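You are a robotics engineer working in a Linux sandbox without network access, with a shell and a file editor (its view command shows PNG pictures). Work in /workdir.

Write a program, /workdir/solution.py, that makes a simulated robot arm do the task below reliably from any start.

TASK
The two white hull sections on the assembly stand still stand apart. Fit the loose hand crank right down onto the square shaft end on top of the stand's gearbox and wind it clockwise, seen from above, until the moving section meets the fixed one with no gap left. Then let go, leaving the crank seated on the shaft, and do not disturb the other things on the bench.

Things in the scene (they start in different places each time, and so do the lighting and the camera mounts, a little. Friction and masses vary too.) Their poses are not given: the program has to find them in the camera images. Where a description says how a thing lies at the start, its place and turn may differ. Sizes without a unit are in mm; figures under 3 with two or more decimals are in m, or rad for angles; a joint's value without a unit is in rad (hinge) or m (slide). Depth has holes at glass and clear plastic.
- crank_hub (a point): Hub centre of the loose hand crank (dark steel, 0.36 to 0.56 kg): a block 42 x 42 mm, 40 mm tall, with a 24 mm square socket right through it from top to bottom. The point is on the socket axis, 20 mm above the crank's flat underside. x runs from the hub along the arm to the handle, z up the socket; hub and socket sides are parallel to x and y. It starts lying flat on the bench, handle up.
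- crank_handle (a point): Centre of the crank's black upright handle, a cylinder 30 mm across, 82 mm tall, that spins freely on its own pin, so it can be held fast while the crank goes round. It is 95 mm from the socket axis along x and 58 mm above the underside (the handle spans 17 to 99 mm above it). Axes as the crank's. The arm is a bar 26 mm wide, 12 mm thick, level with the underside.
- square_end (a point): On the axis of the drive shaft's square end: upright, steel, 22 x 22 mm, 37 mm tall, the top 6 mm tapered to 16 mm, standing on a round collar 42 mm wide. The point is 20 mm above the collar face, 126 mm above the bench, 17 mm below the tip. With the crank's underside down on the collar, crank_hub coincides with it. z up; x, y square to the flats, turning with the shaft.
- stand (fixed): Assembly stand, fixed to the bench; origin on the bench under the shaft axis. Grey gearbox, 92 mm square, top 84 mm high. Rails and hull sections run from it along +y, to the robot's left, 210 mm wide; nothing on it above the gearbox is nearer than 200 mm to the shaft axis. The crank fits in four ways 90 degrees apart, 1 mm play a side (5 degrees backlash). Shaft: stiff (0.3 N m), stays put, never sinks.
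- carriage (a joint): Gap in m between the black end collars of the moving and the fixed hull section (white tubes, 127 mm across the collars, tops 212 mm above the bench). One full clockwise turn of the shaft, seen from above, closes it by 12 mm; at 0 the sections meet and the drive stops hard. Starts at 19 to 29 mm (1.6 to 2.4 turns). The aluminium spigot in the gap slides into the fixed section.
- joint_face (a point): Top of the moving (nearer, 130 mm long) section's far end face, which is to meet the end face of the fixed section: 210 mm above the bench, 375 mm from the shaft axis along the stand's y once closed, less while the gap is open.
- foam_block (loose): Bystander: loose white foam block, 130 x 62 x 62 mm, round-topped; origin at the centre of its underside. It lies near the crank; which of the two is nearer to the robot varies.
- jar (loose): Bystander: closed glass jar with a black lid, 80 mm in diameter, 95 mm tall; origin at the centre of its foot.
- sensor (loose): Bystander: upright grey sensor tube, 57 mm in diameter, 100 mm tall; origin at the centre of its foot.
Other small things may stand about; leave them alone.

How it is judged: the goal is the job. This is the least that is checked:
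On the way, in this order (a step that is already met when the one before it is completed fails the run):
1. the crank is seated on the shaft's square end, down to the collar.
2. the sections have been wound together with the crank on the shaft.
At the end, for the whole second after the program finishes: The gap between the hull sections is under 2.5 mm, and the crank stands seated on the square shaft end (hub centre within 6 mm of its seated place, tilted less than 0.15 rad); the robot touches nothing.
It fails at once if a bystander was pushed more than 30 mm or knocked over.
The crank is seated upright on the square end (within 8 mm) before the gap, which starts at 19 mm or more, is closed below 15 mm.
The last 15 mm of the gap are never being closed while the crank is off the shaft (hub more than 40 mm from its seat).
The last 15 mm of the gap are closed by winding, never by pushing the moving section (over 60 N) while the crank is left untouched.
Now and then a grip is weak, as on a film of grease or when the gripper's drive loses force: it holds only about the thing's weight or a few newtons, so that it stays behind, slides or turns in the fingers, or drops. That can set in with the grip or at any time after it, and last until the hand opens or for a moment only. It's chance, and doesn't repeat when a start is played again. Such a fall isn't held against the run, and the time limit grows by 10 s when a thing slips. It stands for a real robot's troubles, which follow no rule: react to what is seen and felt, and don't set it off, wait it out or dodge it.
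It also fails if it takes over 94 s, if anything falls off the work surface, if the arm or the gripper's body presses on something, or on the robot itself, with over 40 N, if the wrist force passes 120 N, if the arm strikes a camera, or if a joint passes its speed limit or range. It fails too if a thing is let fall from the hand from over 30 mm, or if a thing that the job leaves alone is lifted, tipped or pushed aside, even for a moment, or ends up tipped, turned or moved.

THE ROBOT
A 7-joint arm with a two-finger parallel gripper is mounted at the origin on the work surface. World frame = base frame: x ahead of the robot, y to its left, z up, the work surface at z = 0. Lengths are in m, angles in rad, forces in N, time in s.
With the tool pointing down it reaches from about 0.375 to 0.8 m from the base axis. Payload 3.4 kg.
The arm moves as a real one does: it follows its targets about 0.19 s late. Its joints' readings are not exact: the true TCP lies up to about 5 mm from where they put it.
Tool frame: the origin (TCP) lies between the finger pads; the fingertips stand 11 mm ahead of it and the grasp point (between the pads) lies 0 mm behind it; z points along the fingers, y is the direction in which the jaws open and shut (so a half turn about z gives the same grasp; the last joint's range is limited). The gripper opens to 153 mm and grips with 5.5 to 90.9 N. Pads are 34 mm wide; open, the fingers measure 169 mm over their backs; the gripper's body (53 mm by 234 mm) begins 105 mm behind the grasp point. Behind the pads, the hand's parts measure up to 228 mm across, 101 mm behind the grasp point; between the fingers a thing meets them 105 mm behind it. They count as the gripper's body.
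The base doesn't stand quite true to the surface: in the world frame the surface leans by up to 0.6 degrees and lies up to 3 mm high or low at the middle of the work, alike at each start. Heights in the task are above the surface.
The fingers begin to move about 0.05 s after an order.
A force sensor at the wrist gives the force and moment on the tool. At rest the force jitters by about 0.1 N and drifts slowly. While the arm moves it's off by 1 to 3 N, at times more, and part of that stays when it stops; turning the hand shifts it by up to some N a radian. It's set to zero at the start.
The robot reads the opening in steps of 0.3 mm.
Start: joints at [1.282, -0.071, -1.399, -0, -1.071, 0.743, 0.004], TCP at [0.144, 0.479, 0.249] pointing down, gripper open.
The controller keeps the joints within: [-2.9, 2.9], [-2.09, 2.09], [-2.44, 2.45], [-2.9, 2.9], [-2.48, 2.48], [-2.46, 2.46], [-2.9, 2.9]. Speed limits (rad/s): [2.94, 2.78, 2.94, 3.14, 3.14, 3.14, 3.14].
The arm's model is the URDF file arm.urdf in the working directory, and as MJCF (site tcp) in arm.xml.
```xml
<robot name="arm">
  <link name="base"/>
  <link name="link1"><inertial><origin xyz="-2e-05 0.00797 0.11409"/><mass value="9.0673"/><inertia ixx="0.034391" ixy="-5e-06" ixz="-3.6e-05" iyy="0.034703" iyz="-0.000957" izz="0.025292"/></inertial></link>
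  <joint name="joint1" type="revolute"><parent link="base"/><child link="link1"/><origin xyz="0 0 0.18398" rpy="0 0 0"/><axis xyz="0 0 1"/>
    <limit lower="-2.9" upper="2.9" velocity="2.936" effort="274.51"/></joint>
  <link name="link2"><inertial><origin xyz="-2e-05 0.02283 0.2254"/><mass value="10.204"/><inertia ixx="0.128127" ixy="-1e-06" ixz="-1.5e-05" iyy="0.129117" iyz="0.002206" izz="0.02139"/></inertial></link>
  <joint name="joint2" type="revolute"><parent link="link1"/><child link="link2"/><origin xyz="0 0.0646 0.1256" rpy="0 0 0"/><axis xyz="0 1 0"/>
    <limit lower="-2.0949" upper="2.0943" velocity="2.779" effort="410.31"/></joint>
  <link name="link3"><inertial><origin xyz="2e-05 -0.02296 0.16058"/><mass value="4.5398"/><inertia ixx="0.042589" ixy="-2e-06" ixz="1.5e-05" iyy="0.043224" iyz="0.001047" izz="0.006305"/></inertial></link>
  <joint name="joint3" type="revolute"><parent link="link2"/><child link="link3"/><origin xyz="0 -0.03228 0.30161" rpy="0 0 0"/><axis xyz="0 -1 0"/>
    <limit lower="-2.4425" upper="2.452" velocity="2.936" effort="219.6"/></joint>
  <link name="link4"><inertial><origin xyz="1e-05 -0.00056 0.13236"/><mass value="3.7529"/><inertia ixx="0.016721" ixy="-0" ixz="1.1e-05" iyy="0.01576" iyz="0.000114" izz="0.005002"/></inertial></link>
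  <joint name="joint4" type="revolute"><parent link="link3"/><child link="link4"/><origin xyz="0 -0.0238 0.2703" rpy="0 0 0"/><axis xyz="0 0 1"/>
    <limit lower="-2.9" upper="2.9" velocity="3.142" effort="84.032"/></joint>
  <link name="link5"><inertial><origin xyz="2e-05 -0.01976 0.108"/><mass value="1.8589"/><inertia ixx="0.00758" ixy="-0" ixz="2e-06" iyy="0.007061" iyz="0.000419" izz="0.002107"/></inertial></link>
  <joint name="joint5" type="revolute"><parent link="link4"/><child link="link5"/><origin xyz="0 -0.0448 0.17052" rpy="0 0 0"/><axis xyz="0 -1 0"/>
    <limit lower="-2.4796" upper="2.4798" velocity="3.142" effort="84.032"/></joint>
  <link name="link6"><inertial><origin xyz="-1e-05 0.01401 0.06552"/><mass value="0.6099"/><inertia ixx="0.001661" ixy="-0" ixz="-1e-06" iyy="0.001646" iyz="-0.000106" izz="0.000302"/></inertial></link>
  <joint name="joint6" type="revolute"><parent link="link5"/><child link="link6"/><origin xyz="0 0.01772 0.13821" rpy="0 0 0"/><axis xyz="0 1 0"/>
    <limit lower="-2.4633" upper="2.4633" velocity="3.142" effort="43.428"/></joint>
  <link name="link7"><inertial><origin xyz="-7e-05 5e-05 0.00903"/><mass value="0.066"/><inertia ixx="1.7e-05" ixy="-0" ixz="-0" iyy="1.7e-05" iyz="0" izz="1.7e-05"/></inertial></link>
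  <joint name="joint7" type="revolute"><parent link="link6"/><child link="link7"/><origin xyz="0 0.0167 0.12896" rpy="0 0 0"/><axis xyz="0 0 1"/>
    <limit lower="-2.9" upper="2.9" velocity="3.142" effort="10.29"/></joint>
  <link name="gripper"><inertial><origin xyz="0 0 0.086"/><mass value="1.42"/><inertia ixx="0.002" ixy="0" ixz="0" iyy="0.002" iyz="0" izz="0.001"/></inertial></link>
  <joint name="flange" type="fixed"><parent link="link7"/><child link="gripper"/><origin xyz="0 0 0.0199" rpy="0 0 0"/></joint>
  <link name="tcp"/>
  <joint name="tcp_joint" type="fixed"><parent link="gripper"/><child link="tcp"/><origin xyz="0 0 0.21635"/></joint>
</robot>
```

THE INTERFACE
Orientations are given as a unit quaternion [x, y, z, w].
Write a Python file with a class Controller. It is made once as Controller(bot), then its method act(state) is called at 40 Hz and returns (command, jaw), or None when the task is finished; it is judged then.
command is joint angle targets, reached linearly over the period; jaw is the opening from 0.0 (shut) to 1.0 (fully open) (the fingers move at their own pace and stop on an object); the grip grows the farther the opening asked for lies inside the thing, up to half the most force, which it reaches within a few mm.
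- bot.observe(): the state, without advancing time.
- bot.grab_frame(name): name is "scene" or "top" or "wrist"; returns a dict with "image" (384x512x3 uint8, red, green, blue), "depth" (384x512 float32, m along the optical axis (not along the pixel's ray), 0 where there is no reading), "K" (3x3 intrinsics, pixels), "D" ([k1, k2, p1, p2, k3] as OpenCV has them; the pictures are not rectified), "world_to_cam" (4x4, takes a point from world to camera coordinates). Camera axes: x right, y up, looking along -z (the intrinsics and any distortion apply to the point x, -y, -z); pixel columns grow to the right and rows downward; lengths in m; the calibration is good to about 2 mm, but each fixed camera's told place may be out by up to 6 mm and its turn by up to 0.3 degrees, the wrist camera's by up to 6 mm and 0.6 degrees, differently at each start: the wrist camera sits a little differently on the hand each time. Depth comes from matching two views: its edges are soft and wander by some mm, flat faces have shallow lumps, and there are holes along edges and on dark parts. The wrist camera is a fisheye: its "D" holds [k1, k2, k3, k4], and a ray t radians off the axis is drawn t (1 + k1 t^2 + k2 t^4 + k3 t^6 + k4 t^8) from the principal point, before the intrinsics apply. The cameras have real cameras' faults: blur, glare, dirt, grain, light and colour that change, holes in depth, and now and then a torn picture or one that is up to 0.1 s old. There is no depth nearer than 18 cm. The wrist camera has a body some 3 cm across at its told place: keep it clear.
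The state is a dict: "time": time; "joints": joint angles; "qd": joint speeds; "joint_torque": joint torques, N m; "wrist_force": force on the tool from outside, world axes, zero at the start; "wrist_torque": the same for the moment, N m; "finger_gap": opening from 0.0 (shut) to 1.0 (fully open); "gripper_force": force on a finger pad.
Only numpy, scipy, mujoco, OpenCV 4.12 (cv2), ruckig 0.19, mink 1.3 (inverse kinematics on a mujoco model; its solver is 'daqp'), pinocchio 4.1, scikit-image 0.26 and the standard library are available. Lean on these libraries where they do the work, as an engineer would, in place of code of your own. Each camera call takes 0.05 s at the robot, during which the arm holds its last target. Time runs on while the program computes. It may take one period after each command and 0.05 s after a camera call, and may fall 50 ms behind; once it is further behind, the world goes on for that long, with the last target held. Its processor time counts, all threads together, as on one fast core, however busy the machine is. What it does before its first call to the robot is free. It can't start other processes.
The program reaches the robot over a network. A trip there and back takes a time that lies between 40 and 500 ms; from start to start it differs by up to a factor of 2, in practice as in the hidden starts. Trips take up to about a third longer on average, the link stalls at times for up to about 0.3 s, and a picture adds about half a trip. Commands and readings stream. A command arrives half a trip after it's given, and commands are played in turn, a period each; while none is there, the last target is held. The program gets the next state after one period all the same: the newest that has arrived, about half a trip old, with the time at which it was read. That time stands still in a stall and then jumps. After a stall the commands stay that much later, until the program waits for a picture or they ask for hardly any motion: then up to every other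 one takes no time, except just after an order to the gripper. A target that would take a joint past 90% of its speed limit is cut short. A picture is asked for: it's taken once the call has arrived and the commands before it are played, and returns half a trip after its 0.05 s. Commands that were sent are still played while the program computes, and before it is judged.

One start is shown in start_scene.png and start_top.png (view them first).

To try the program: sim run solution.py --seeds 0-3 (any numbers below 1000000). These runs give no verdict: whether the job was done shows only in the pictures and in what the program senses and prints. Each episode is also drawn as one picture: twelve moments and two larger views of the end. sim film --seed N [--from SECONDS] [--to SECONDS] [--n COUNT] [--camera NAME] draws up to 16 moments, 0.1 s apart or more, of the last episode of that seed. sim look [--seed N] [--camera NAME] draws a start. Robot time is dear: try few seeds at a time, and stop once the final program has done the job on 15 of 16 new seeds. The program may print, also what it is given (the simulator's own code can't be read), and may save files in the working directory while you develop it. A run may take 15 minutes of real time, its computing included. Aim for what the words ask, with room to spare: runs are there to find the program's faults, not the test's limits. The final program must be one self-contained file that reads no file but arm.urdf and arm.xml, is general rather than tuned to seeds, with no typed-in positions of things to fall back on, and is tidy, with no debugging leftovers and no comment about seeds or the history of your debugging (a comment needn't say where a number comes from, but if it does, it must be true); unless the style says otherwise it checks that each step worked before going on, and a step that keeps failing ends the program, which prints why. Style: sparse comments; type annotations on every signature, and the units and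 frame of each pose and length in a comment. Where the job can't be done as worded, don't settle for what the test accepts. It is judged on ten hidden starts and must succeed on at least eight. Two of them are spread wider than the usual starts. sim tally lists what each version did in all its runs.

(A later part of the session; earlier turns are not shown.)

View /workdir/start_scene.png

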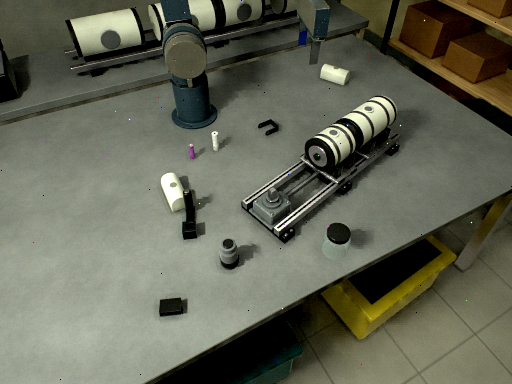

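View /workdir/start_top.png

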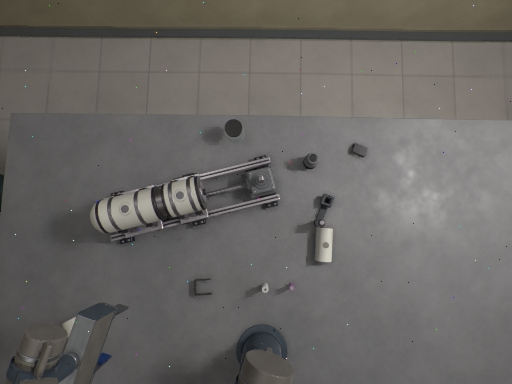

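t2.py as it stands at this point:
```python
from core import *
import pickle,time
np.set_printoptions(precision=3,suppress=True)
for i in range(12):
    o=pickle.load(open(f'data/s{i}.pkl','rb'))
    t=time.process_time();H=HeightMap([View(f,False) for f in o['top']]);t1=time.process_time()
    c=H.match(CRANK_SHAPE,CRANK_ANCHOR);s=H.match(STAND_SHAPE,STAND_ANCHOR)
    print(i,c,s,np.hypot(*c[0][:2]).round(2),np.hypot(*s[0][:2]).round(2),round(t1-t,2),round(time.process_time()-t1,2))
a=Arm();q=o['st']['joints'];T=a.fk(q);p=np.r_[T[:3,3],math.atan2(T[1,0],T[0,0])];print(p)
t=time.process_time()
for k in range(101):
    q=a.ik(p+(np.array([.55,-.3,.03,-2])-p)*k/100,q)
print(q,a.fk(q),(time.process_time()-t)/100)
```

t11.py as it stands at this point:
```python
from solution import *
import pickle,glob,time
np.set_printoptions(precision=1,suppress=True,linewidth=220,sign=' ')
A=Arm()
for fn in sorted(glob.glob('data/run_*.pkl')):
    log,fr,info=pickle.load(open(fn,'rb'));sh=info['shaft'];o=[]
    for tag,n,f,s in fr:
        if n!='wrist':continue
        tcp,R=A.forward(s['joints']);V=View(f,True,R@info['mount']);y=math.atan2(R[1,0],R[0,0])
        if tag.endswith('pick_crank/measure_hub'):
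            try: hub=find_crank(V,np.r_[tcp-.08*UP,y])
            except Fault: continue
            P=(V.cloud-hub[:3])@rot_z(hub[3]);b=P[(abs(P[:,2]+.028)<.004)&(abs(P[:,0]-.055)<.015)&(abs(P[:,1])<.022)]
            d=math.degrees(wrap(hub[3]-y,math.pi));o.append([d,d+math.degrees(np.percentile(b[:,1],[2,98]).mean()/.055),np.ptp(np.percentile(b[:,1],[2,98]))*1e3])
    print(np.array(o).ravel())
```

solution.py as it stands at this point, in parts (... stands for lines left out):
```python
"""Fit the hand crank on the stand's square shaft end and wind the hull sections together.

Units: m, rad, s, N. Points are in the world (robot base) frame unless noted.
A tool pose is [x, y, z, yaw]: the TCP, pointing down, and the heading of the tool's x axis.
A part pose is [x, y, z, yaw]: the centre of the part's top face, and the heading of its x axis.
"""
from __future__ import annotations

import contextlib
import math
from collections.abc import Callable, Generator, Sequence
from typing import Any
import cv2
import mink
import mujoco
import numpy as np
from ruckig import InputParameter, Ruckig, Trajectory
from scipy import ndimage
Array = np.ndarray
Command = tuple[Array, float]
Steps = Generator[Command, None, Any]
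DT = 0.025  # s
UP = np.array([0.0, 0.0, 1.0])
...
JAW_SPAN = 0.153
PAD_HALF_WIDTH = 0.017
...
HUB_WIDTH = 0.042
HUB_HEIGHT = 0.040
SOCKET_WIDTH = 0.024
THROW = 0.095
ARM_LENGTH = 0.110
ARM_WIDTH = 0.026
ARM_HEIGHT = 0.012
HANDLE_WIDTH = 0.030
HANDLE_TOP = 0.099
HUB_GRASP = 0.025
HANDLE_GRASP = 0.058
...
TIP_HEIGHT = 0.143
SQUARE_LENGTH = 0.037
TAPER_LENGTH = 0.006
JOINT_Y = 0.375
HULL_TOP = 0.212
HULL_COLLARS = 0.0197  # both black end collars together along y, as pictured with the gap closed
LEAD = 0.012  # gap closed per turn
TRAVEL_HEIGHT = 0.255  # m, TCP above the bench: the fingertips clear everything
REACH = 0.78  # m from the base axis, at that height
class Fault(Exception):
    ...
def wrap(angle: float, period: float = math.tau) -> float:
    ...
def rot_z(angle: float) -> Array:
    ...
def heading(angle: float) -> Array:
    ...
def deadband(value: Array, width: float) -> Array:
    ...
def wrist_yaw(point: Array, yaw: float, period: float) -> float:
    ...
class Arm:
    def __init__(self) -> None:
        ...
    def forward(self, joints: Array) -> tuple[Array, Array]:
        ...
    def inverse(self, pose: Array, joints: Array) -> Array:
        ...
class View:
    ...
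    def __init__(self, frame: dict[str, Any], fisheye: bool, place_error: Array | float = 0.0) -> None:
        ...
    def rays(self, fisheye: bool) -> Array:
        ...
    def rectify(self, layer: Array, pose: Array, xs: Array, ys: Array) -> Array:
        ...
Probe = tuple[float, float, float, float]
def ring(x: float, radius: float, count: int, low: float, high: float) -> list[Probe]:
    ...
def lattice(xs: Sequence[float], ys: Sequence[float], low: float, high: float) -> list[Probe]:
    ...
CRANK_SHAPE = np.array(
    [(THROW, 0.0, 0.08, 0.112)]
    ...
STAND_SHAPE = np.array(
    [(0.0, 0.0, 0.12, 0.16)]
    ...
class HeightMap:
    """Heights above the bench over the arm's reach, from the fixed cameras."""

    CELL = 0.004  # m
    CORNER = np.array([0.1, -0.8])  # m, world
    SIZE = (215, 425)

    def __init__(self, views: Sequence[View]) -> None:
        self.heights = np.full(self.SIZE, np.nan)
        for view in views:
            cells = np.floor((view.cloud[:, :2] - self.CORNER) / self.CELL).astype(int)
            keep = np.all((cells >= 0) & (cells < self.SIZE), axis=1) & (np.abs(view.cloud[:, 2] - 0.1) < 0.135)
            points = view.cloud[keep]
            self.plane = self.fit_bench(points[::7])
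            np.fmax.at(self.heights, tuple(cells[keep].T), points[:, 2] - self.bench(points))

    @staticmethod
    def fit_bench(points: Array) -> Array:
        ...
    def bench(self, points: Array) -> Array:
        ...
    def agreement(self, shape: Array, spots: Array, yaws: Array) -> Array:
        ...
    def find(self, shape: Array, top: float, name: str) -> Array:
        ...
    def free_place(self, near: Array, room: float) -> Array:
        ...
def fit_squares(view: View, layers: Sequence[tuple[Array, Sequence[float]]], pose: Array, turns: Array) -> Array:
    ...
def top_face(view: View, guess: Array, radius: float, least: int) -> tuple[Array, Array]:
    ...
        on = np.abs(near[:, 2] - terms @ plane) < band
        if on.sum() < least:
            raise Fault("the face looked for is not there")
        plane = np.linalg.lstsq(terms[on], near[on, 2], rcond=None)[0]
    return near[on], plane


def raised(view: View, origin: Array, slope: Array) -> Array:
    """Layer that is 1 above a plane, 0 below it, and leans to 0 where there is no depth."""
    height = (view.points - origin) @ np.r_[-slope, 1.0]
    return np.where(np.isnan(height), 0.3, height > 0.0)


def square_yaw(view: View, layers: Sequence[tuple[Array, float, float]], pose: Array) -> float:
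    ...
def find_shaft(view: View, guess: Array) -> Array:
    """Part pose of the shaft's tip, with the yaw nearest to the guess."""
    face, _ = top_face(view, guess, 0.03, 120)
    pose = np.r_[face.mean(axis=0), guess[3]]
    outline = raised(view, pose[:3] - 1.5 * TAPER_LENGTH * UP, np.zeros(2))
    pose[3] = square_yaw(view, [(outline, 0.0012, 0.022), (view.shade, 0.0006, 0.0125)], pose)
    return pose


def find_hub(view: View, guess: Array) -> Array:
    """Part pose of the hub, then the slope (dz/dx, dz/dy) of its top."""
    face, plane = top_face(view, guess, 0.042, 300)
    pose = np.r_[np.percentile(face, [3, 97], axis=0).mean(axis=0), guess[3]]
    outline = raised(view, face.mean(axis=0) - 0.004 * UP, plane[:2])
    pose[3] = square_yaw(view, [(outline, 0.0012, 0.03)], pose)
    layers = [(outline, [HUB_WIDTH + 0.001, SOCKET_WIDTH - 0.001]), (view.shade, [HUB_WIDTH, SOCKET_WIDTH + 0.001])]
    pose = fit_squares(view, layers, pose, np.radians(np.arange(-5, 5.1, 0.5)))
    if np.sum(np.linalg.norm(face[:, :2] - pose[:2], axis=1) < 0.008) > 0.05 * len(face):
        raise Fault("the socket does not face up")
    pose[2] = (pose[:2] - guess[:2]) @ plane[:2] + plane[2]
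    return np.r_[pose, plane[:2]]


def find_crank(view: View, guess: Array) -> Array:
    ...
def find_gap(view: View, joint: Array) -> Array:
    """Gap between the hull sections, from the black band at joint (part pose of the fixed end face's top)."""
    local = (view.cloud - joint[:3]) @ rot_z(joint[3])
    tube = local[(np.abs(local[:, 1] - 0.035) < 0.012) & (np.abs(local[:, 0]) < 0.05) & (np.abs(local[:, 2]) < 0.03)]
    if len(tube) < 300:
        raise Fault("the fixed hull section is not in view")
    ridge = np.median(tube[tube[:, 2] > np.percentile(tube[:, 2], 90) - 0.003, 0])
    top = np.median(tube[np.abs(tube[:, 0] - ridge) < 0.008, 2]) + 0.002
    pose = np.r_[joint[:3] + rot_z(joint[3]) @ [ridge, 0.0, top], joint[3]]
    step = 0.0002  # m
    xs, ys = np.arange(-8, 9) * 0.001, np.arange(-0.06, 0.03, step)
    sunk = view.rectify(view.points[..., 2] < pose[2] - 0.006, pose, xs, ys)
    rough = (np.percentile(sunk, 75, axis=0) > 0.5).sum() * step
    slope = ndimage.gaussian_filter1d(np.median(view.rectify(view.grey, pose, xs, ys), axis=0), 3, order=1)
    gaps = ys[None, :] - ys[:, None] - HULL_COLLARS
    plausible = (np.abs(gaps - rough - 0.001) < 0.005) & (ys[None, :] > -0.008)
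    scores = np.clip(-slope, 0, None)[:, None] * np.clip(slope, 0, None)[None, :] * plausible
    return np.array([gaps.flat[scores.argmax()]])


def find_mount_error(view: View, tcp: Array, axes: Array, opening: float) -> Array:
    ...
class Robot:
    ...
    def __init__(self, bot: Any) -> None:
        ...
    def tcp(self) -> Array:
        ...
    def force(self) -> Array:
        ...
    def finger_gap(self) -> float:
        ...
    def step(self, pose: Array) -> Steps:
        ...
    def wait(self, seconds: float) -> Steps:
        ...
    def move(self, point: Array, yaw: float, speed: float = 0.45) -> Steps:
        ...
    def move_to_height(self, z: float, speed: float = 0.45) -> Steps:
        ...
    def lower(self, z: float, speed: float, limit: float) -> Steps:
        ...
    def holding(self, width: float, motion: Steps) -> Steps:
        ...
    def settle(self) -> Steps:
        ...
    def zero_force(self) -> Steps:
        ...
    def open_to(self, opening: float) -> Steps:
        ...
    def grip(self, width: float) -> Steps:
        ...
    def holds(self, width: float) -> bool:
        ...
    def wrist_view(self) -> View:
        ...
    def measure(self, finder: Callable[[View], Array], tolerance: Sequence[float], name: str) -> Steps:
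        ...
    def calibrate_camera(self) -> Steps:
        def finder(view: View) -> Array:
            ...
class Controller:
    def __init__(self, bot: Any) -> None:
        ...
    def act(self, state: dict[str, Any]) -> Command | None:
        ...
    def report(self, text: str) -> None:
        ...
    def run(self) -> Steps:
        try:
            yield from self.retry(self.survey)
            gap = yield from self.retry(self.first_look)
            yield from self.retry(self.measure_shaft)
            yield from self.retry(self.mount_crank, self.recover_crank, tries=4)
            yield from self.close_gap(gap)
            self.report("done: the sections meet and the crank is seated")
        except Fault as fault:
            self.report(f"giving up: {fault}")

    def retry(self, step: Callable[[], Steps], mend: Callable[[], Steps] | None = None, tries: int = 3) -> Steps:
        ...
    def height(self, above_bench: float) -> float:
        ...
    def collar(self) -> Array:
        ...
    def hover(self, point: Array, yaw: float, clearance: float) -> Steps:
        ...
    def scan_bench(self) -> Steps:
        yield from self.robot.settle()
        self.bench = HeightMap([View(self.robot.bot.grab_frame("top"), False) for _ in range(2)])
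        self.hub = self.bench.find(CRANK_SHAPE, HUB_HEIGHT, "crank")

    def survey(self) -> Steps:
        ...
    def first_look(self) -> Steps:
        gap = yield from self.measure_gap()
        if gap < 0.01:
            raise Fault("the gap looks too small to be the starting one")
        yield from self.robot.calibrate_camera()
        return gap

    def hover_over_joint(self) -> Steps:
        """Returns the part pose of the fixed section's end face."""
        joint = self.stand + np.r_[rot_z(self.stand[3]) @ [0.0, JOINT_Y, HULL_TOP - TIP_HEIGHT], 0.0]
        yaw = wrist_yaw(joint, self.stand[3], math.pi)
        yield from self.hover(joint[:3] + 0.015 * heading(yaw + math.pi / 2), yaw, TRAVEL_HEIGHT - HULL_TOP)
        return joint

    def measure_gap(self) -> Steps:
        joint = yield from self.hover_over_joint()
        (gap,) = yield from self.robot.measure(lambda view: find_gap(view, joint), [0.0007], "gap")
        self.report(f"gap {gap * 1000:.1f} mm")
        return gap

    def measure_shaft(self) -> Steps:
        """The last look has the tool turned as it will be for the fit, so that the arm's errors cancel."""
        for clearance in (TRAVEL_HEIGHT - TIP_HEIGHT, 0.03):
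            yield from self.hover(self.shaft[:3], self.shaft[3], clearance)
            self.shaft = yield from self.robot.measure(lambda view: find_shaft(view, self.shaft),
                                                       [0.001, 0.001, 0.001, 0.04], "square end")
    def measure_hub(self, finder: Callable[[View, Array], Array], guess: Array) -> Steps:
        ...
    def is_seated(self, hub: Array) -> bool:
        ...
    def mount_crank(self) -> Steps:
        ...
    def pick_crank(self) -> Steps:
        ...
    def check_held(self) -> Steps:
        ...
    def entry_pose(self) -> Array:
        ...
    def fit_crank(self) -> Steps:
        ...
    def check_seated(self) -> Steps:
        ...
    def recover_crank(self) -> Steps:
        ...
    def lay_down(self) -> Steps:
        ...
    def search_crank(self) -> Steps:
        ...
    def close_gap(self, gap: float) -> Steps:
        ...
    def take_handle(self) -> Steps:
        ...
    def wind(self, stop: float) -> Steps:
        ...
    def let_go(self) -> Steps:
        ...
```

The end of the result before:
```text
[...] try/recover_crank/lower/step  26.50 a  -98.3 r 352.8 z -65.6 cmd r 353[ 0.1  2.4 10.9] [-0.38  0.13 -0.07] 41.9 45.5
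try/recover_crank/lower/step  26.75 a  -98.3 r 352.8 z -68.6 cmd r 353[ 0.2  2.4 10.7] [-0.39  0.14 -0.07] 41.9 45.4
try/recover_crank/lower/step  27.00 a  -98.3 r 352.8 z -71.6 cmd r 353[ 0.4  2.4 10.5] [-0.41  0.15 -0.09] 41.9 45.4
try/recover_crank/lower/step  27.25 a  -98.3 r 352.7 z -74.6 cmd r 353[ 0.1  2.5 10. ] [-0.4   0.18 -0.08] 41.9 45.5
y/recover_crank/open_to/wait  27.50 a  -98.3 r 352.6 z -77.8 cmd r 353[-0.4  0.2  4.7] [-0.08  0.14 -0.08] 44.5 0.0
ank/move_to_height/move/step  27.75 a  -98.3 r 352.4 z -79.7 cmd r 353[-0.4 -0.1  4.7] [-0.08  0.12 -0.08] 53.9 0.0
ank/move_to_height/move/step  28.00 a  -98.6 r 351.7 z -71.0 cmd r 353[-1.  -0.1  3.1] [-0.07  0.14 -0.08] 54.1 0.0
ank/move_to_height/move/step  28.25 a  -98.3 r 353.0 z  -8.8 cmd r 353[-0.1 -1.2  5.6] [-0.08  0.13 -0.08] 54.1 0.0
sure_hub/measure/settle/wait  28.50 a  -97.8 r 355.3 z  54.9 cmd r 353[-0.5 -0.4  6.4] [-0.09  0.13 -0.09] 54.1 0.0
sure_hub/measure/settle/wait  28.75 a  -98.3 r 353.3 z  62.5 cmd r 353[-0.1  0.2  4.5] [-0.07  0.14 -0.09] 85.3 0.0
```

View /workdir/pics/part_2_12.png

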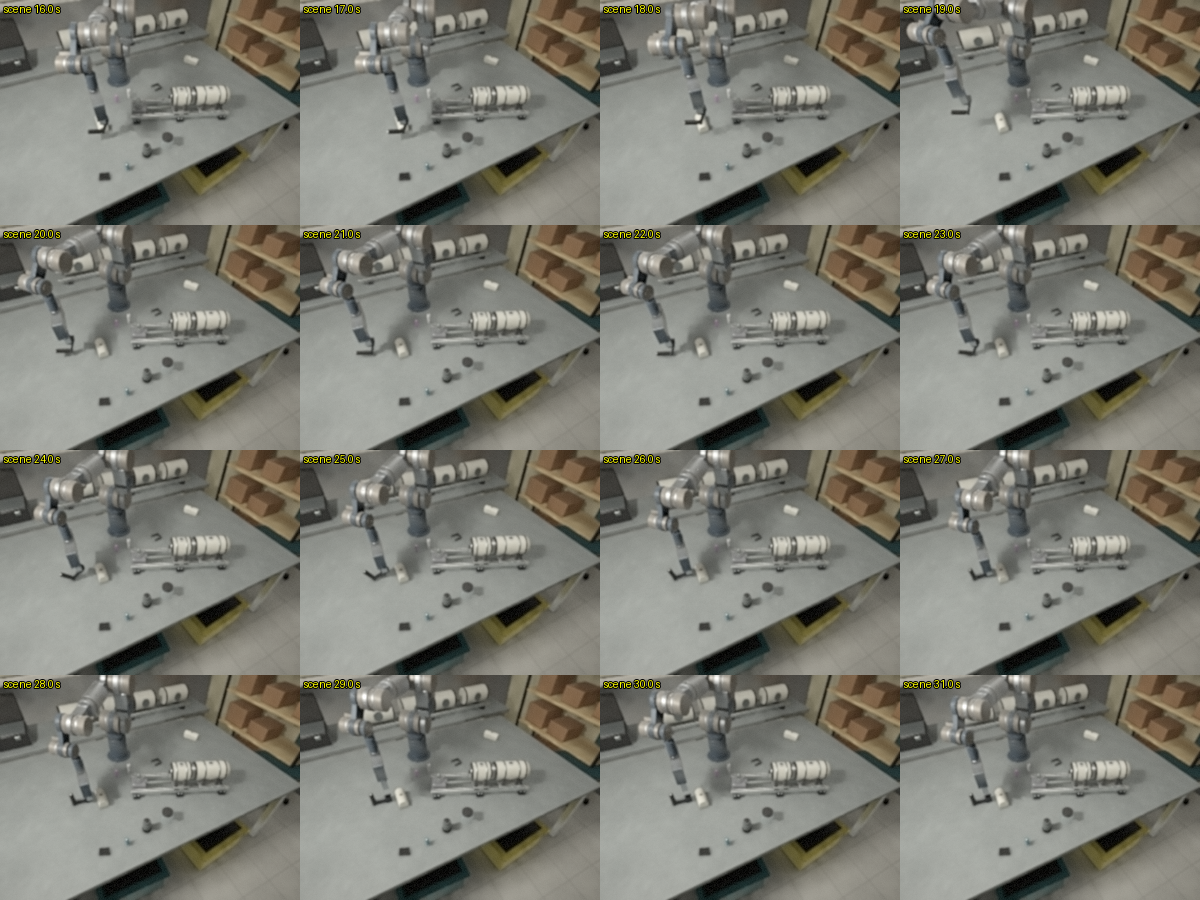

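```bash
cd /workdir; python - <<'E'
s=open('solution.py').read()
def rep(a,b):
    global s
    assert s.count(a)==1,(s.count(a),a)
    s=s.replace(a,b)
s=''.join(l for l in s.splitlines(True) if '#DBG' not in l)
rep('''    def __init__(self, views: Sequence[View]) -> None:
        self.heights = np.full(self.SIZE, np.nan)
        for view in views:
''','''    def __init__(self, views: Sequence[View]) -> None:
        """Each view fills the holes that the earlier ones leave."""
        self.heights = np.full(self.SIZE, np.nan)
        for view in reversed(views):
''')
rep('''            np.fmax.at(self.heights, tuple(cells[keep].T), points[:, 2] - self.bench(points))
''','''            seen = np.full(self.SIZE, np.nan)
            np.fmax.at(seen, tuple(cells[keep].T), points[:, 2] - self.bench(points))
            self.heights = np.where(np.isnan(seen), self.heights, seen)
''')
rep('''grab_frame("top"), False) for _ in range(2)])''','''grab_frame(name), False) for name in ("top", "top", "scene")])''')
rep('''    pose = np.r_[face.mean(axis=0), guess[3]]
''','''    pose = np.r_[middle_of(face), guess[3]]
''')
rep("pose = np.r_[np.percentile(face, [3, 97], axis=0).mean(axis=0), guess[3]]","pose = np.r_[middle_of(face), guess[3]]")
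rep('''def raised(''','''def middle_of(points: Array) -> Array:
    return np.percentile(points, [3, 97], axis=0).mean(axis=0)


def raised(''')
rep("sunk = view.rectify(view.points[..., 2] < pose[2] - 0.006, pose, xs, ys)","sunk = view.rectify(view.points[..., 2] < pose[2] - 0.007, pose, 2 * xs, ys)")
open('solution.py','w').write(s)
E
cat > t12.py <<'E'
from solution import *
import solution,pickle,glob
np.set_printoptions(precision=1,suppress=True,linewidth=220,sign=' ')
A=Arm()
for i in range(12):
    o=pickle.load(open(f'data/s{i}.pkl','rb'));H=HeightMap([View(f,False) for f in o['top']+o['scene'][:1]]);r=[]
    for sh,t in((CRANK_SHAPE,.04),(STAND_SHAPE,.143)):
        p=H.find(sh,t,'');r+=[p*[1e3,1e3,1e3,57.3],H.agreement(sh,(p[:2]+rot_z(p[3])[:2,:2]@sh[0,:2])[None],[p[3]]).round(2).item()]
        if t==.04: r.append(H.free_place(p,.15)*1e3)
    print(*r)
for fn in sorted(glob.glob('data/run_*.pkl')):
    log,fr,info=pickle.load(open(fn,'rb'));sh=info['shaft'];st=info['stand'];G=[];S=[]
    for tag,n,f,s in fr:
        if n!='wrist':continue
        tcp,R=A.forward(s['joints']);V=View(f,True,R@info['mount'])
        if 'measure_gap' in tag: G.append(find_gap(V,st+np.r_[rot_z(st[3])@[0,JOINT_Y,HULL_TOP-TIP_HEIGHT],0])[0]*1e3)
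        if 'measure_shaft' in tag and tcp[2]<.2: S+=list((find_shaft(V,sh)-sh)[:3]@rot_z(sh[3])[:,:2]*1e3)
    print(fn,np.array(G),np.array(S))
E
python t12.py; sed -n '/^class Robot/,$p' solution.py; awk 'length>120' solution.py
```

```text
[ 597.5 -277.2   33.9  186.7] 0.97 [ 610. -102.] [461.5  98.2 138.5  -1.6] 0.99
[ 573.6 -391.1   45.4  216.5] 0.96 [ 330. -482.] [ 626.2 -161.6  147.    -1.9] 0.99
[ 340.3 -313.    44.4   61.2] 0.95 [ 466. -438.] [ 512.8 -122.1  146.9    8.3] 0.98
[ 536.5 -306.7   40.5  233.2] 0.98 [ 614. -150.] [ 598.5   74.2  143.    22.4] 0.98
[ 525.  -304.8   33.1  161.6] 0.98 [ 470. -478.] [576.3 -41.2 135.9   3.6] 1.0
[ 411.8 -250.3   38.7   76.4] 0.99 [ 410. -430.] [506.3 -66.1 141.1 343.7] 1.0
[ 439.6 -314.3   38.9   39.3] 0.99 [ 342. -466.] [ 595.9 -151.8  140.8  346.1] 1.0
[ 582.9 -171.6   40.   248.3] 0.98 [ 486. -474.] [ 667.9   14.9  142.6   13.3] 0.99
[ 397.5 -409.5   46.3   44.3] 0.95 [ 294. -558.] [445.4 -79.8 148.  350.5] 1.0
[ 542.2 -203.6   39.1  224.6] 0.97 [ 466. -462.] [682.6 -72.8 141.4  16. ] 0.99
[ 411.2 -430.6   37.6   85. ] 0.96 [ 238. -446.] [ 446.5  114.3  141.5  346.7] 1.0
[ 394.8 -286.5   43.8  270.7] 1.0 [ 226. -450.] [ 532.4 -152.4  145.5    4.3] 1.0
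data/run_1209352875.pkl [22.9 22.7 -0.1 -0.1] [-0.8  0.2 -0.9  0. ]
data/run_1209370899.pkl [24.7 24.5 -0.1  0.1] [-0.4 -0.4 -0.1  0.1]
data/run_1209612769.pkl [25.9 25.7 -0.3  0.1] [-0.1  0.3 -0.1  0.3]
data/run_1211319775.pkl [27.9 27.9 -0.3 -0.1] [-0.2  0.1 -0.  -0.3]
data/run_2111401748.pkl [22.5 22.7 22.9 22.7 -0.1 -0.1] [-0.4 -0.1 -0.4  0.3]
data/run_2244935539.pkl [22.5 22.5 -0.3 -0.3] [-1.6 -0.4 -1.9 -0.6 -1.7 -0.6 -1.8 -0.6]
data/run_2519982873.pkl [20.3 20.5 20.3 20.3  0.1 -0.1] [-0.4  0.3 -0.4  0.6]
data/run_5318145584.pkl [23.5 23.5 -0.1 -0.1] [ 0.   0.2  0.1 -0.1]
data/run_596502844.pkl [19.5 19.3 -0.1 -0.1] [-0.  -0.2  0.1 -0.1]
data/run_6037626604.pkl [20.7 20.9  0.1 -0.1] [ 0.  -0.2  0.3  0.  -0.1 -0.1  0.  -0.2]
data/run_8217102406.pkl [21.7 21.7 -0.1 -0.1] [ 0.3 -0.1 -0.   0.1]
data/run_837733552.pkl [26.9 26.9 -0.3 -0.1] [-0.1  0.   0.1 -0.3]
class Robot:
    """Motions and measurements; each is a generator of commands."""

    def __init__(self, bot: Any) -> None:
        self.arm = Arm()
        self.bot = bot
        self.state = bot.observe()
        self.joints = np.array(self.state["joints"])
        tcp, axes = self.arm.forward(self.joints)
        self.pose = np.r_[tcp, math.atan2(axes[1, 0], axes[0, 0])]  # tool pose last commanded
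        self.opening = JAW_SPAN  # m, last commanded
        self.mount_error = np.zeros(3)  # m, tool frame
        self.force_zero = np.zeros(3)

    def tcp(self) -> Array:
        return self.arm.forward(self.state["joints"])[0]

    def force(self) -> Array:
        return self.state["wrist_force"] - self.force_zero

    def finger_gap(self) -> float:
        return self.state["finger_gap"] * JAW_SPAN

    def step(self, pose: Array) -> Steps:
        self.pose = np.array(pose)
        self.joints = self.arm.inverse(self.pose, self.joints)
        yield self.joints, self.opening / JAW_SPAN

    def wait(self, seconds: float) -> Steps:
        for _ in range(round(seconds / DT)):
            yield self.joints, self.opening / JAW_SPAN

    def move(self, point: Array, yaw: float, speed: float = 0.45) -> Steps:
        request = InputParameter(4)
        request.current_position = self.pose
        request.target_position = np.r_[point, yaw]
        request.max_velocity = [speed] * 3 + [1.8]
        request.max_acceleration = [min(1.2, 4 * speed)] * 3 + [5.0]
        request.max_jerk = [min(8.0, 25 * speed)] * 3 + [30.0]
        path = Trajectory(4)
        Ruckig(4).calculate(request, path)
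        for tick in range(1, math.ceil(path.duration / DT) + 1):
            yield from self.step(path.at_time(min(tick * DT, path.duration))[0])

    def move_to_height(self, z: float, speed: float = 0.45) -> Steps:
        yield from self.move(np.r_[self.pose[:2], z], self.pose[3], speed)

    def lower(self, z: float, speed: float, limit: float) -> Steps:
        """Sink to a world z, giving way sideways; returns whether a force over limit (N) stopped it first."""
        for _ in range(round((max(self.pose[2] - z, 0.0) / speed + 1.5) / DT)):
            force, tcp = self.force(), self.tcp()
            if force[2] > limit:
                yield from self.step(np.r_[self.pose[:2], tcp[2], self.pose[3]])
                return True
            if self.pose[2] <= z:
                break
            lagging = tcp[2] - self.pose[2] > 0.4 * speed + 0.001
            give = np.clip(0.0003 * deadband(force[:2], 2.0), -0.004, 0.004)
            yield from self.step(self.pose + np.r_[give, 0.0 if lagging else -speed, 0.0] * DT)
        return False

    def holding(self, width: float, motion: Steps) -> Steps:
        """Make a motion, but stop if the thing in the fingers is lost."""
        for command in motion:
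            yield command
            if not self.holds(width):
                raise Fault("the fingers have lost their hold")

    def settle(self) -> Steps:
        calm = 0
        for _ in range(50):
            yield from self.wait(DT)
            arrived = np.abs(self.state["joints"] - self.joints).max() < 0.003
            calm = calm + 1 if arrived and np.abs(self.state["qd"]).max() < 0.015 else 0
            if calm == 4:
                return

    def zero_force(self) -> Steps:
        readings = []
        for _ in range(5):
            yield from self.wait(DT)
            readings.append(self.state["wrist_force"])
        self.force_zero = np.mean(readings, axis=0)

    def open_to(self, opening: float) -> Steps:
        self.opening = opening
        for _ in range(80):
            yield from self.wait(DT)
            if abs(self.finger_gap() - opening) < 0.003:
                return
        raise Fault("the fingers do not open")

    def grip(self, width: float) -> Steps:
        self.opening = width - 0.006
        firm = 0
        for _ in range(60):
            yield from self.wait(DT)
            firm = firm + 1 if self.state["gripper_force"] > 3.0 else 0
            if firm == 8:
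                break
        if not self.holds(width):
            raise Fault(f"the fingers closed to {self.finger_gap() * 1000:.1f} mm, not {width * 1000:.0f} mm")

    def holds(self, width: float) -> bool:
        return abs(self.finger_gap() - width) < 0.003 and self.state["gripper_force"] > 1.0

    def wrist_view(self) -> View:
        frame = self.bot.grab_frame("wrist")
        self.state = self.bot.observe()
        return View(frame, True, self.arm.forward(self.state["joints"])[1] @ self.mount_error)

    def measure(self, finder: Callable[[View], Array], tolerance: Sequence[float], name: str) -> Steps:
        """Mean of two wrist camera findings that agree."""
        yield from self.settle()
        findings: list[Array] = []
        reason = "the pictures disagree"
        for _ in range(5):
            try:
                finding = finder(self.wrist_view())
            except Fault as fault:
                reason = str(fault)
                continue
            for earlier in findings:
                if np.all(np.abs(finding - earlier) < tolerance):
                    return (finding + earlier) / 2
            findings.append(finding)
        raise Fault(f"cannot measure the {name}: {reason}")

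    def calibrate_camera(self) -> Steps:
        def finder(view: View) -> Array:
            return find_mount_error(view, *self.arm.forward(self.state["joints"]), self.finger_gap())

        self.mount_error = yield from self.measure(finder, [0.002] * 3, "finger pads")


class Controller:
    def __init__(self, bot: Any) -> None:
        self.robot = Robot(bot)
        self.stand = np.zeros(4)  # part pose: the shaft's tip, the stand's yaw
        self.shaft = np.zeros(4)  # part pose: the shaft's tip, the tool yaw square with its flats
        self.hub = np.zeros(4)  # part pose of the hub where it last lay
        self.bench: HeightMap | None = None
        self.held = np.zeros(4)  # part pose of the held hub, from the TCP and with the tool at yaw 0
        self.angle = 0.0  # heading of the seated crank, unwrapped
        self.sag = 0.0  # how far the seated crank's arm dips
        self.job = self.run()

    def act(self, state: dict[str, Any]) -> Command | None:
        self.robot.state = state
        return next(self.job, None)

    def report(self, text: str) -> None:
        print(f"{self.robot.state['time']:5.1f} s  {text}")

    def run(self) -> Steps:
        try:
            yield from self.retry(self.survey)
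            gap = yield from self.retry(self.first_look)
            yield from self.retry(self.measure_shaft)
            yield from self.retry(self.mount_crank, self.recover_crank, tries=4)
            yield from self.close_gap(gap)
            self.report("done: the sections meet and the crank is seated")
        except Fault as fault:
            self.report(f"giving up: {fault}")

    def retry(self, step: Callable[[], Steps], mend: Callable[[], Steps] | None = None, tries: int = 3) -> Steps:
        for _ in range(tries - 1):
            try:
                return (yield from step())
            except Fault as fault:
                self.report(f"trying again: {fault}")
            if mend:
                yield from mend()
        return (yield from step())

    def height(self, above_bench: float) -> float:
        """World z of a height above the bench."""
        return self.shaft[2] - TIP_HEIGHT + above_bench

    def collar(self) -> Array:
        """Centre of the collar face."""
        return self.shaft[:3] - SQUARE_LENGTH * UP

    def hover(self, point: Array, yaw: float, clearance: float) -> Steps:
        """Go that far above a point, with the wrist camera looking nearly straight down on it."""
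        target = point + clearance * UP + 0.05 * heading(yaw)
        target[:2] *= min(1.0, REACH / math.hypot(*target[:2]))
        yield from self.robot.move(target, yaw)

    def scan_bench(self) -> Steps:
        yield from self.robot.settle()
        self.bench = HeightMap([View(self.robot.bot.grab_frame(name), False) for name in ("top", "top", "scene")])
        self.hub = self.bench.find(CRANK_SHAPE, HUB_HEIGHT, "crank")

    def survey(self) -> Steps:
        yield from self.scan_bench()
        self.stand = self.bench.find(STAND_SHAPE, TIP_HEIGHT, "stand")
        self.shaft = np.r_[self.stand[:3], wrist_yaw(self.stand, self.stand[3], math.pi)]

    def first_look(self) -> Steps:
        gap = yield from self.measure_gap()
        if gap < 0.01:
            raise Fault("the gap looks too small to be the starting one")
        yield from self.robot.calibrate_camera()
        return gap

    def hover_over_joint(self) -> Steps:
        """Returns the part pose of the fixed section's end face."""
        joint = self.stand + np.r_[rot_z(self.stand[3]) @ [0.0, JOINT_Y, HULL_TOP - TIP_HEIGHT], 0.0]
        yaw = wrist_yaw(joint, self.stand[3], math.pi)
        yield from self.hover(joint[:3] + 0.015 * heading(yaw + math.pi / 2), yaw, TRAVEL_HEIGHT - HULL_TOP)
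        return joint

    def measure_gap(self) -> Steps:
        joint = yield from self.hover_over_joint()
        (gap,) = yield from self.robot.measure(lambda view: find_gap(view, joint), [0.0007], "gap")
        self.report(f"gap {gap * 1000:.1f} mm")
        return gap

    def measure_shaft(self) -> Steps:
        """The last look has the tool turned as it will be for the fit, so that the arm's errors cancel."""
        for clearance in (TRAVEL_HEIGHT - TIP_HEIGHT, 0.03):
            yield from self.hover(self.shaft[:3], self.shaft[3], clearance)
            self.shaft = yield from self.robot.measure(lambda view: find_shaft(view, self.shaft),
                                                       [0.001, 0.001, 0.001, 0.04], "square end")

    def measure_hub(self, finder: Callable[[View, Array], Array], guess: Array) -> Steps:
        """Part pose of the hub, and the slope of its top along the crank's x and y."""
        tolerance = [0.0015, 0.0015, 0.0015, 0.08, 0.04, 0.04]
        found = yield from self.robot.measure(lambda view: finder(view, guess), tolerance, "hub")
        return found[:4], found[4:] @ rot_z(found[3])[:2, :2]

    def is_seated(self, hub: Array) -> bool:
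        offset = hub[:3] - self.collar() - HUB_HEIGHT * UP
        return math.hypot(*offset[:2]) < 0.008 and abs(offset[2]) < 0.0035

    def mount_crank(self) -> Steps:
        if not self.is_seated(self.hub):
            yield from self.pick_crank()
            yield from self.fit_crank()
        yield from self.check_seated()
        self.report("crank seated")

    def pick_crank(self) -> Steps:
        robot = self.robot
        robot.opening = HUB_WIDTH + 0.04
        yield from robot.move(np.r_[self.hub[:2], max(self.height(0.17), self.hub[2] + 0.08)],
                              wrist_yaw(self.hub, self.hub[3], math.pi))
        yield from robot.move_to_height(self.hub[2] + 0.08)
        self.hub, _ = yield from self.measure_hub(find_crank, self.hub)
        robot.opening = HUB_WIDTH + 0.012
        yaw = robot.pose[3] + wrap(self.hub[3] - robot.pose[3], math.pi)
        yield from robot.move(np.r_[self.hub[:2], robot.pose[2]], yaw, 0.25)
        yield from robot.move_to_height(self.hub[2] + 0.015, 0.25)
        yield from robot.move_to_height(self.hub[2] - HUB_HEIGHT + HUB_GRASP, 0.1)
        yield from robot.settle()
        yield from robot.zero_force()
        self.held = np.r_[0.0, 0.0, HUB_HEIGHT - HUB_GRASP, wrap(self.hub[3] - yaw)]
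        yield from robot.grip(HUB_WIDTH)
        yield from robot.move_to_height(robot.pose[2] + 0.015, 0.15)
        yield from self.check_held()

    def check_held(self) -> Steps:
        """Measure where the hub sits in the fingers; it has to be level and not to have slid down."""
        robot = self.robot
        guess = robot.pose + np.r_[rot_z(robot.pose[3]) @ self.held[:3], self.held[3]]
        hub, slope = yield from self.measure_hub(find_hub, guess)
        if not robot.holds(HUB_WIDTH) or np.linalg.norm(slope) > 0.05 or hub[2] < guess[2] - 0.006:
            raise Fault("the crank has slipped in the fingers")
        room = max(robot.finger_gap() - HUB_WIDTH, 0.0003) / (2 * PAD_HALF_WIDTH)  # skew that the pads allow
        skew = wrap(hub[3] - robot.pose[3], math.pi)
        self.held = np.r_[(hub[:3] - robot.tcp()) @ rot_z(robot.pose[3]),
                          hub[3] - robot.pose[3] - deadband(skew, room)]

    def entry_pose(self) -> Array:
        """Tool pose that puts the held crank's underside level with the shaft's tip, square with it."""
        yaw = self.shaft[3] - wrap(self.held[3], math.pi / 2)
        return np.r_[self.shaft[:3] + HUB_HEIGHT * UP - rot_z(yaw) @ self.held[:3], yaw]

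    def fit_crank(self) -> Steps:
        robot = self.robot
        entry = self.entry_pose()
        yield from robot.holding(HUB_WIDTH, robot.move_to_height(entry[2] + 0.012, 0.35))
        yield from self.check_held()
        yield from robot.holding(HUB_WIDTH, robot.move(entry[:3] + 0.012 * UP, entry[3], 0.35))
        yield from self.check_held()
        entry = self.entry_pose()
        yield from robot.zero_force()
        yield from robot.move(entry[:3] + 0.003 * UP, entry[3], 0.06)
        yield from robot.wait(0.2)
        for depth, speed in ((TAPER_LENGTH + 0.003, 0.008), (SQUARE_LENGTH - 0.005, 0.02),
                             (SQUARE_LENGTH + 0.006, 0.005)):
            if (yield from robot.lower(entry[2] - depth, speed, 12.0)):
                break
        depth = entry[2] - robot.tcp()[2]
        if depth < 2 * TAPER_LENGTH:
            raise Fault("the socket does not go over the square end")
        self.angle = robot.pose[3] + self.held[3]
        yield from robot.open_to(HUB_WIDTH + 0.03)

    def check_seated(self) -> Steps:
        robot = self.robot
        seat = np.r_[self.collar() + HUB_HEIGHT * UP, self.angle]
        robot.opening = HUB_WIDTH + 0.06
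        yield from robot.move_to_height(self.collar()[2] + HANDLE_TOP + 0.025)
        yield from robot.move(np.r_[seat[:2] + 0.02 * heading(robot.pose[3])[:2], robot.pose[2]], robot.pose[3])
        hub, slope = yield from self.measure_hub(find_crank, seat)
        if not self.is_seated(hub) or np.linalg.norm(slope) > 0.13:
            raise Fault("the crank is not seated")
        self.angle, self.sag = hub[3], -slope[0]

    def recover_crank(self) -> Steps:
        """Leave the crank at rest, the hand clear of it, and self.hub where it lies."""
        robot = self.robot
        yield from robot.settle()
        if robot.holds(HUB_WIDTH):
            if math.dist(robot.pose[:3], self.hub[:3]) > 0.02 or self.hub[2] > self.height(TIP_HEIGHT / 2):
                yield from self.lay_down()
            yield from robot.lower(self.hub[2] - HUB_HEIGHT + HUB_GRASP + 0.002, 0.012, 25.0)
        yield from robot.open_to(HUB_WIDTH + 0.012)
        yield from robot.move_to_height(max(robot.pose[2], self.height(0.17)))
        yield from self.search_crank()

    def lay_down(self) -> Steps:
        """Bring the crank down on bare bench. It may hang from the fingers, so swing it about its far end."""
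        robot = self.robot
        along = heading(self.hub[3])
        end = np.r_[self.bench.free_place(self.hub, 0.15), self.height(0.0)]
        self.hub = np.r_[end - ARM_LENGTH * along + HUB_HEIGHT * UP, self.hub[3]]
        yaw = wrist_yaw(end, self.hub[3] - self.held[3], math.tau)
        strut = math.hypot(ARM_LENGTH, HUB_GRASP)  # m, from the far end to the TCP
        yield from robot.move_to_height(self.height(TIP_HEIGHT + strut + 0.02), 0.2)
        yield from robot.move(np.r_[end[:2], robot.pose[2]], yaw, 0.3)
        yield from robot.move_to_height(end[2] + strut + 0.015, 0.25)
        yield from robot.settle()
        yield from robot.zero_force()
        yield from robot.lower(end[2] + strut - 0.004, 0.012, 8.0)
        for back in np.arange(0.0, ARM_LENGTH, 0.03 * DT):
            floor = end[2] + math.sqrt(strut ** 2 - back ** 2) - 0.004
            sink = np.clip(0.0008 * (25.0 - robot.force()[2]), -0.01, 0.02) * (1.0 + 3.0 * (back / strut) ** 2)
            z = max(robot.pose[2] - sink * DT, floor, end[2] + HUB_GRASP + 0.015)
            yield from robot.step(np.r_[(end - back * along)[:2], z, yaw])

    def search_crank(self) -> Steps:
        """Look where the crank was left, or on the shaft, and failing that all over the bench."""
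        robot = self.robot
        robot.opening = HUB_WIDTH + 0.06
        guesses = []
        if math.dist(robot.pose[:2], self.shaft[:2]) < 0.06:
            yield from robot.move_to_height(self.height(TRAVEL_HEIGHT + 0.015))
            guesses = [self.shaft + [0.0, 0.0, rise, 0.0] for rise in (0.03, 0.008)]
        elif math.dist(robot.pose[:2], self.hub[:2]) < 0.03:
            guesses = [self.hub]
        for guess in guesses:
            with contextlib.suppress(Fault):
                self.hub, _ = yield from self.measure_hub(find_crank, guess)
                self.angle = self.hub[3]
                return
        yield from robot.move_to_height(self.height(TRAVEL_HEIGHT + 0.015))
        yield from self.hover_over_joint()
        yield from self.retry(self.scan_bench)
        yield from robot.move(np.r_[self.hub[:2], robot.pose[2]], wrist_yaw(self.hub, self.hub[3], math.pi))

    def close_gap(self, gap: float) -> Steps:
        stop = self.angle - gap / LEAD * math.tau
        for _ in range(5):
            try:
                yield from self.wind(stop)
            except Fault as fault:
                self.report(f"letting go to grip again: {fault}")
                yield from self.let_go()
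                continue
            yield from self.let_go()
            gap = yield from self.retry(self.measure_gap)
            if gap < 0.0008:
                return
            stop = self.angle - gap / LEAD * math.tau
        raise Fault("the gap does not close")

    def take_handle(self) -> Steps:
        """Grip the handle and take most of the sag out of the crank; returns the centre of the TCP's circle."""
        robot = self.robot
        robot.opening = HANDLE_WIDTH + 0.035
        outward, yaw = heading(self.angle), self.shaft[3]
        level = self.collar() + THROW * outward + HANDLE_GRASP * UP
        droop = self.sag * (HANDLE_GRASP * outward - THROW * UP)
        yield from robot.move(np.r_[(level + droop)[:2], robot.pose[2]], yaw)
        yield from robot.move_to_height((level + droop)[2], 0.2)
        yield from robot.settle()
        yield from robot.zero_force()
        yield from robot.grip(HANDLE_WIDTH)
        yield from robot.move(level + droop / 4, yaw, 0.05)
        return robot.pose[:3] - THROW * outward

    def wind(self, stop: float) -> Steps:
        """Turn the crank clockwise until the drive stops, slowly from just before the heading stop on."""
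        robot = self.robot
        fast, creep, ramp = 1.1, 0.2, 1.5  # rad/s, rad/s, rad/s^2
        centre = yield from self.take_handle()
        angle, rate = self.angle, 0.0
        while angle > stop - 1.0:
            arm = robot.tcp() - centre
            self.angle = angle + wrap(math.atan2(arm[1], arm[0]) - angle)
            outward, force = heading(self.angle), robot.force()
            if not robot.holds(HANDLE_WIDTH):
                raise Fault("the handle has slipped from the fingers")
            if force @ np.cross(UP, outward) > 20.0:
                break
            if np.linalg.norm(force) > 45.0:
                raise Fault("the crank binds")
            spare = max(angle - stop - 0.25, 0.0)
            rate = min(rate + ramp * DT, fast, math.sqrt(creep ** 2 + ramp * spare))
            if self.angle - angle < 0.5 * rate + 0.03 or spare > 0.0:
                angle -= rate * DT
            give = 0.0002 * deadband(force @ outward, 2.0) * outward + 0.0001 * deadband(force[2] - 2.0, 3.0) * UP
            centre += np.clip(give, -0.008, 0.008) * DT
            yield from robot.step(np.r_[centre + THROW * heading(angle), robot.pose[3]])
        self.angle += 0.03  # takes the load off, so that the crank does not spring back
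        yield from robot.move(centre + THROW * heading(self.angle), robot.pose[3], 0.15)
        yield from robot.settle()

    def let_go(self) -> Steps:
        yield from self.robot.open_to(HANDLE_WIDTH + 0.035)
        yield from self.check_seated()
        yield from self.robot.move_to_height(self.height(TRAVEL_HEIGHT))
```

```bash
cd /workdir; python - <<'E'
s=open('solution.py').read()
def rep(a,b):
    global s
    assert s.count(a)==1,(s.count(a),a)
    s=s.replace(a,b)
rep('''    def holds(self, width: float) -> bool:
        return abs(self.finger_gap() - width) < 0.003 and self.state["gripper_force"] > 1.0
''','''    def grips(self) -> bool:
        return self.state["gripper_force"] > 1.0

    def holds(self, width: float) -> bool:
        return self.grips() and abs(self.finger_gap() - width) < 0.003
''')
rep('''        if robot.holds(HUB_WIDTH):
            if math''','''        if robot.grips():
            if math''')
rep('''    return np.array([gaps.flat''','''    if not scores.max() > 0.0:
        raise Fault("the hull collars are not to be seen")
    return np.array([gaps.flat''')
rep('''Units: m, rad, s, N. Points are in the world (robot base) frame unless noted.''','''Units: m, rad, s, N. Points, poses, headings and forces are in the world (robot base) frame unless noted.''')
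rep("# part pose of the held hub, from the TCP and with the tool at yaw 0","# part pose of the held hub; frame: at the TCP, z up, x along the tool's x")
rep("# heading of the seated crank, unwrapped","# rad, world heading of the seated crank, unwrapped")
rep("# how far the seated crank's arm dips","# rad, how far the seated crank's arm dips")
rep("        self.force_zero = np.zeros(3)\n","        self.force_zero = np.zeros(3)  # N, world frame\n")
rep("# skew that the pads allow","# rad of skew the pads allow")
rep('''        self.angle = robot.pose[3] + self.held[3]
''','''        self.report(f"pressed the crank {depth * 1000:.1f} mm down the square end")
        self.angle = robot.pose[3] + self.held[3]
''')
rep('''        self.angle, self.sag = hub[3], -slope[0]
''','''        self.angle, self.sag = hub[3], -slope[0]
        self.report(f"crank seated, {math.dist(hub[:3], seat[:3]) * 1000:.1f} mm off, "
                    f"tilt {np.linalg.norm(slope):.2f} rad")
''')
rep('''        self.report("crank seated")
''','')
rep('''            if self.angle - angle < 0.5 * rate + 0.03 or spare > 0.0:
''','''            if spare > 0.0 or self.angle - angle < 0.5 * rate + 0.03:  # near the stop, never run far ahead of the arm
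''')
open('solution.py','w').write(s)
E
awk 'length>120' solution.py; python - <<'E'
import re,ast
s=open('/workdir/solution.py').read()
for n in re.findall(r'^([A-Z_]+) =',s,re.M)+re.findall(r'def (\w+)',s):
    if len(re.findall(r'\b'+n+r'\b',s))<2: print('unused',n)
for f in ast.walk(ast.parse(s)):
    if isinstance(f,ast.FunctionDef) and (f.returns is None or any(a.annotation is None and a.arg!='self' for a in f.args.args)): print('untyped',f.name)
E
sim run solution.py --seeds 100-107
```

```text
unused act
seed 100: ran (51.7 s, 0.77 s of it while the program computed)
  peaks (forces smoothed over 0.04 s; joint_speed as a share of its limit): {'wrist_N': 28.6, 'joint_speed': 0.5}
  printed:
      3.4 s  gap 23.7 mm
     23.6 s  pressed the crank 37.1 mm down the square end
     25.9 s  crank seated, 3.1 mm off, tilt 0.06 rad
     47.6 s  crank seated, 3.0 mm off, tilt 0.07 rad
     50.4 s  gap -0.2 mm
     50.4 s  done: the sections meet and the crank is seated
seed 101: ran (70.28 s, 1.07 s of it while the program computed)
  peaks (forces smoothed over 0.04 s; joint_speed as a share of its limit): {'wrist_N': 26.74, 'joint_speed': 0.42}
  printed:
      3.0 s  gap 25.3 mm
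     16.0 s  trying again: the crank has slipped in the fingers
     42.2 s  pressed the crank 37.3 mm down the square end
     44.3 s  crank seated, 2.3 mm off, tilt 0.07 rad
     66.4 s  crank seated, 3.0 mm off, tilt 0.07 rad
     69.0 s  gap -0.3 mm
     69.0 s  done: the sections meet and the crank is seated
seed 102: ran (47.0 s, 0.66 s of it while the program computed)
  peaks (forces smoothed over 0.04 s; joint_speed as a share of its limit): {'wrist_N': 28.88, 'joint_speed': 0.53}
  printed:
      2.9 s  gap 22.1 mm
     21.7 s  pressed the crank 37.1 mm down the square end
     23.8 s  crank seated, 1.6 mm off, tilt 0.08 rad
     43.1 s  crank seated, 2.2 mm off, tilt 0.07 rad
     45.7 s  gap -0.0 mm
     45.7 s  done: the sections meet and the crank is seated
seed 103: ran (49.13 s, 0.78 s of it while the program computed)
  peaks (forces smoothed over 0.04 s; joint_speed as a share of its limit): {'wrist_N': 29.32, 'joint_speed': 0.4}
  printed:
      3.1 s  gap 22.5 mm
     22.6 s  pressed the crank 37.0 mm down the square end
     24.8 s  crank seated, 2.4 mm off, tilt 0.08 rad
     45.3 s  crank seated, 2.1 mm off, tilt 0.07 rad
     47.8 s  gap -0.1 mm
     47.8 s  done: the sections meet and the crank is seated
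seed 104: ran (48.37 s, 0.18 s of it while the program computed)
  peaks (forces smoothed over 0.04 s; joint_speed as a share of its limit): {'wrist_N': 27.61, 'joint_speed': 0.35}
  printed:
      2.6 s  gap 23.3 mm
     21.4 s  pressed the crank 37.3 mm down the square end
     23.7 s  crank seated, 2.0 mm off, tilt 0.08 rad
     44.4 s  crank seated, 1.8 mm off, tilt 0.07 rad
     47.0 s  gap -0.3 mm
     47.0 s  done: the sections meet and the crank is seated
seed 105: ran (51.33 s, 0.23 s of it while the program computed)
  peaks (forces smoothed over 0.04 s; joint_speed as a share of its limit): {'wrist_N': 28.83, 'joint_speed': 0.44}
  printed:
      2.7 s  gap 27.2 mm
     22.3 s  pressed the crank 36.9 mm down the square end
     24.4 s  crank seated, 2.7 mm off, tilt 0.07 rad
     47.3 s  crank seated, 2.0 mm off, tilt 0.08 rad
     50.0 s  gap -0.0 mm
     50.0 s  done: the sections meet and the crank is seated
seed 106: ran (49.23 s, 0.61 s of it while the program computed)
  peaks (forces smoothed over 0.04 s; joint_speed as a share of its limit): {'wrist_N': 28.62, 'joint_speed': 0.83}
  printed:
      3.2 s  gap 22.1 mm
     22.7 s  pressed the crank 37.3 mm down the square end
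     24.9 s  crank seated, 3.2 mm off, tilt 0.06 rad
     45.3 s  crank seated, 2.4 mm off, tilt 0.06 rad
     47.9 s  gap -0.0 mm
     47.9 s  done: the sections meet and the crank is seated
seed 107: ran (48.7 s, 0.4 s of it while the program computed)
  peaks (forces smoothed over 0.04 s; joint_speed as a share of its limit): {'wrist_N': 28.75, 'joint_speed': 0.34}
  printed:
      2.6 s  gap 22.2 mm
     21.9 s  pressed the crank 37.8 mm down the square end
     24.0 s  crank seated, 2.1 mm off, tilt 0.08 rad
     44.8 s  crank seated, 2.1 mm off, tilt 0.08 rad
     47.4 s  gap -0.1 mm
     47.4 s  done: the sections meet and the crank is seated
seed 100 drawn, picture: /workdir/pics/film_35_100.png
seed 101 drawn, picture: /workdir/pics/film_35_101.png
seed 102 drawn, picture: /workdir/pics/film_35_102.png
seed 103 drawn, picture: /workdir/pics/film_35_103.png
seed 104 drawn, picture: /workdir/pics/film_35_104.png
seed 105 drawn, picture: /workdir/pics/film_35_105.png
seed 106 drawn, picture: /workdir/pics/film_35_106.png
seed 107 drawn, picture: /workdir/pics/film_35_107.png
8 run
```

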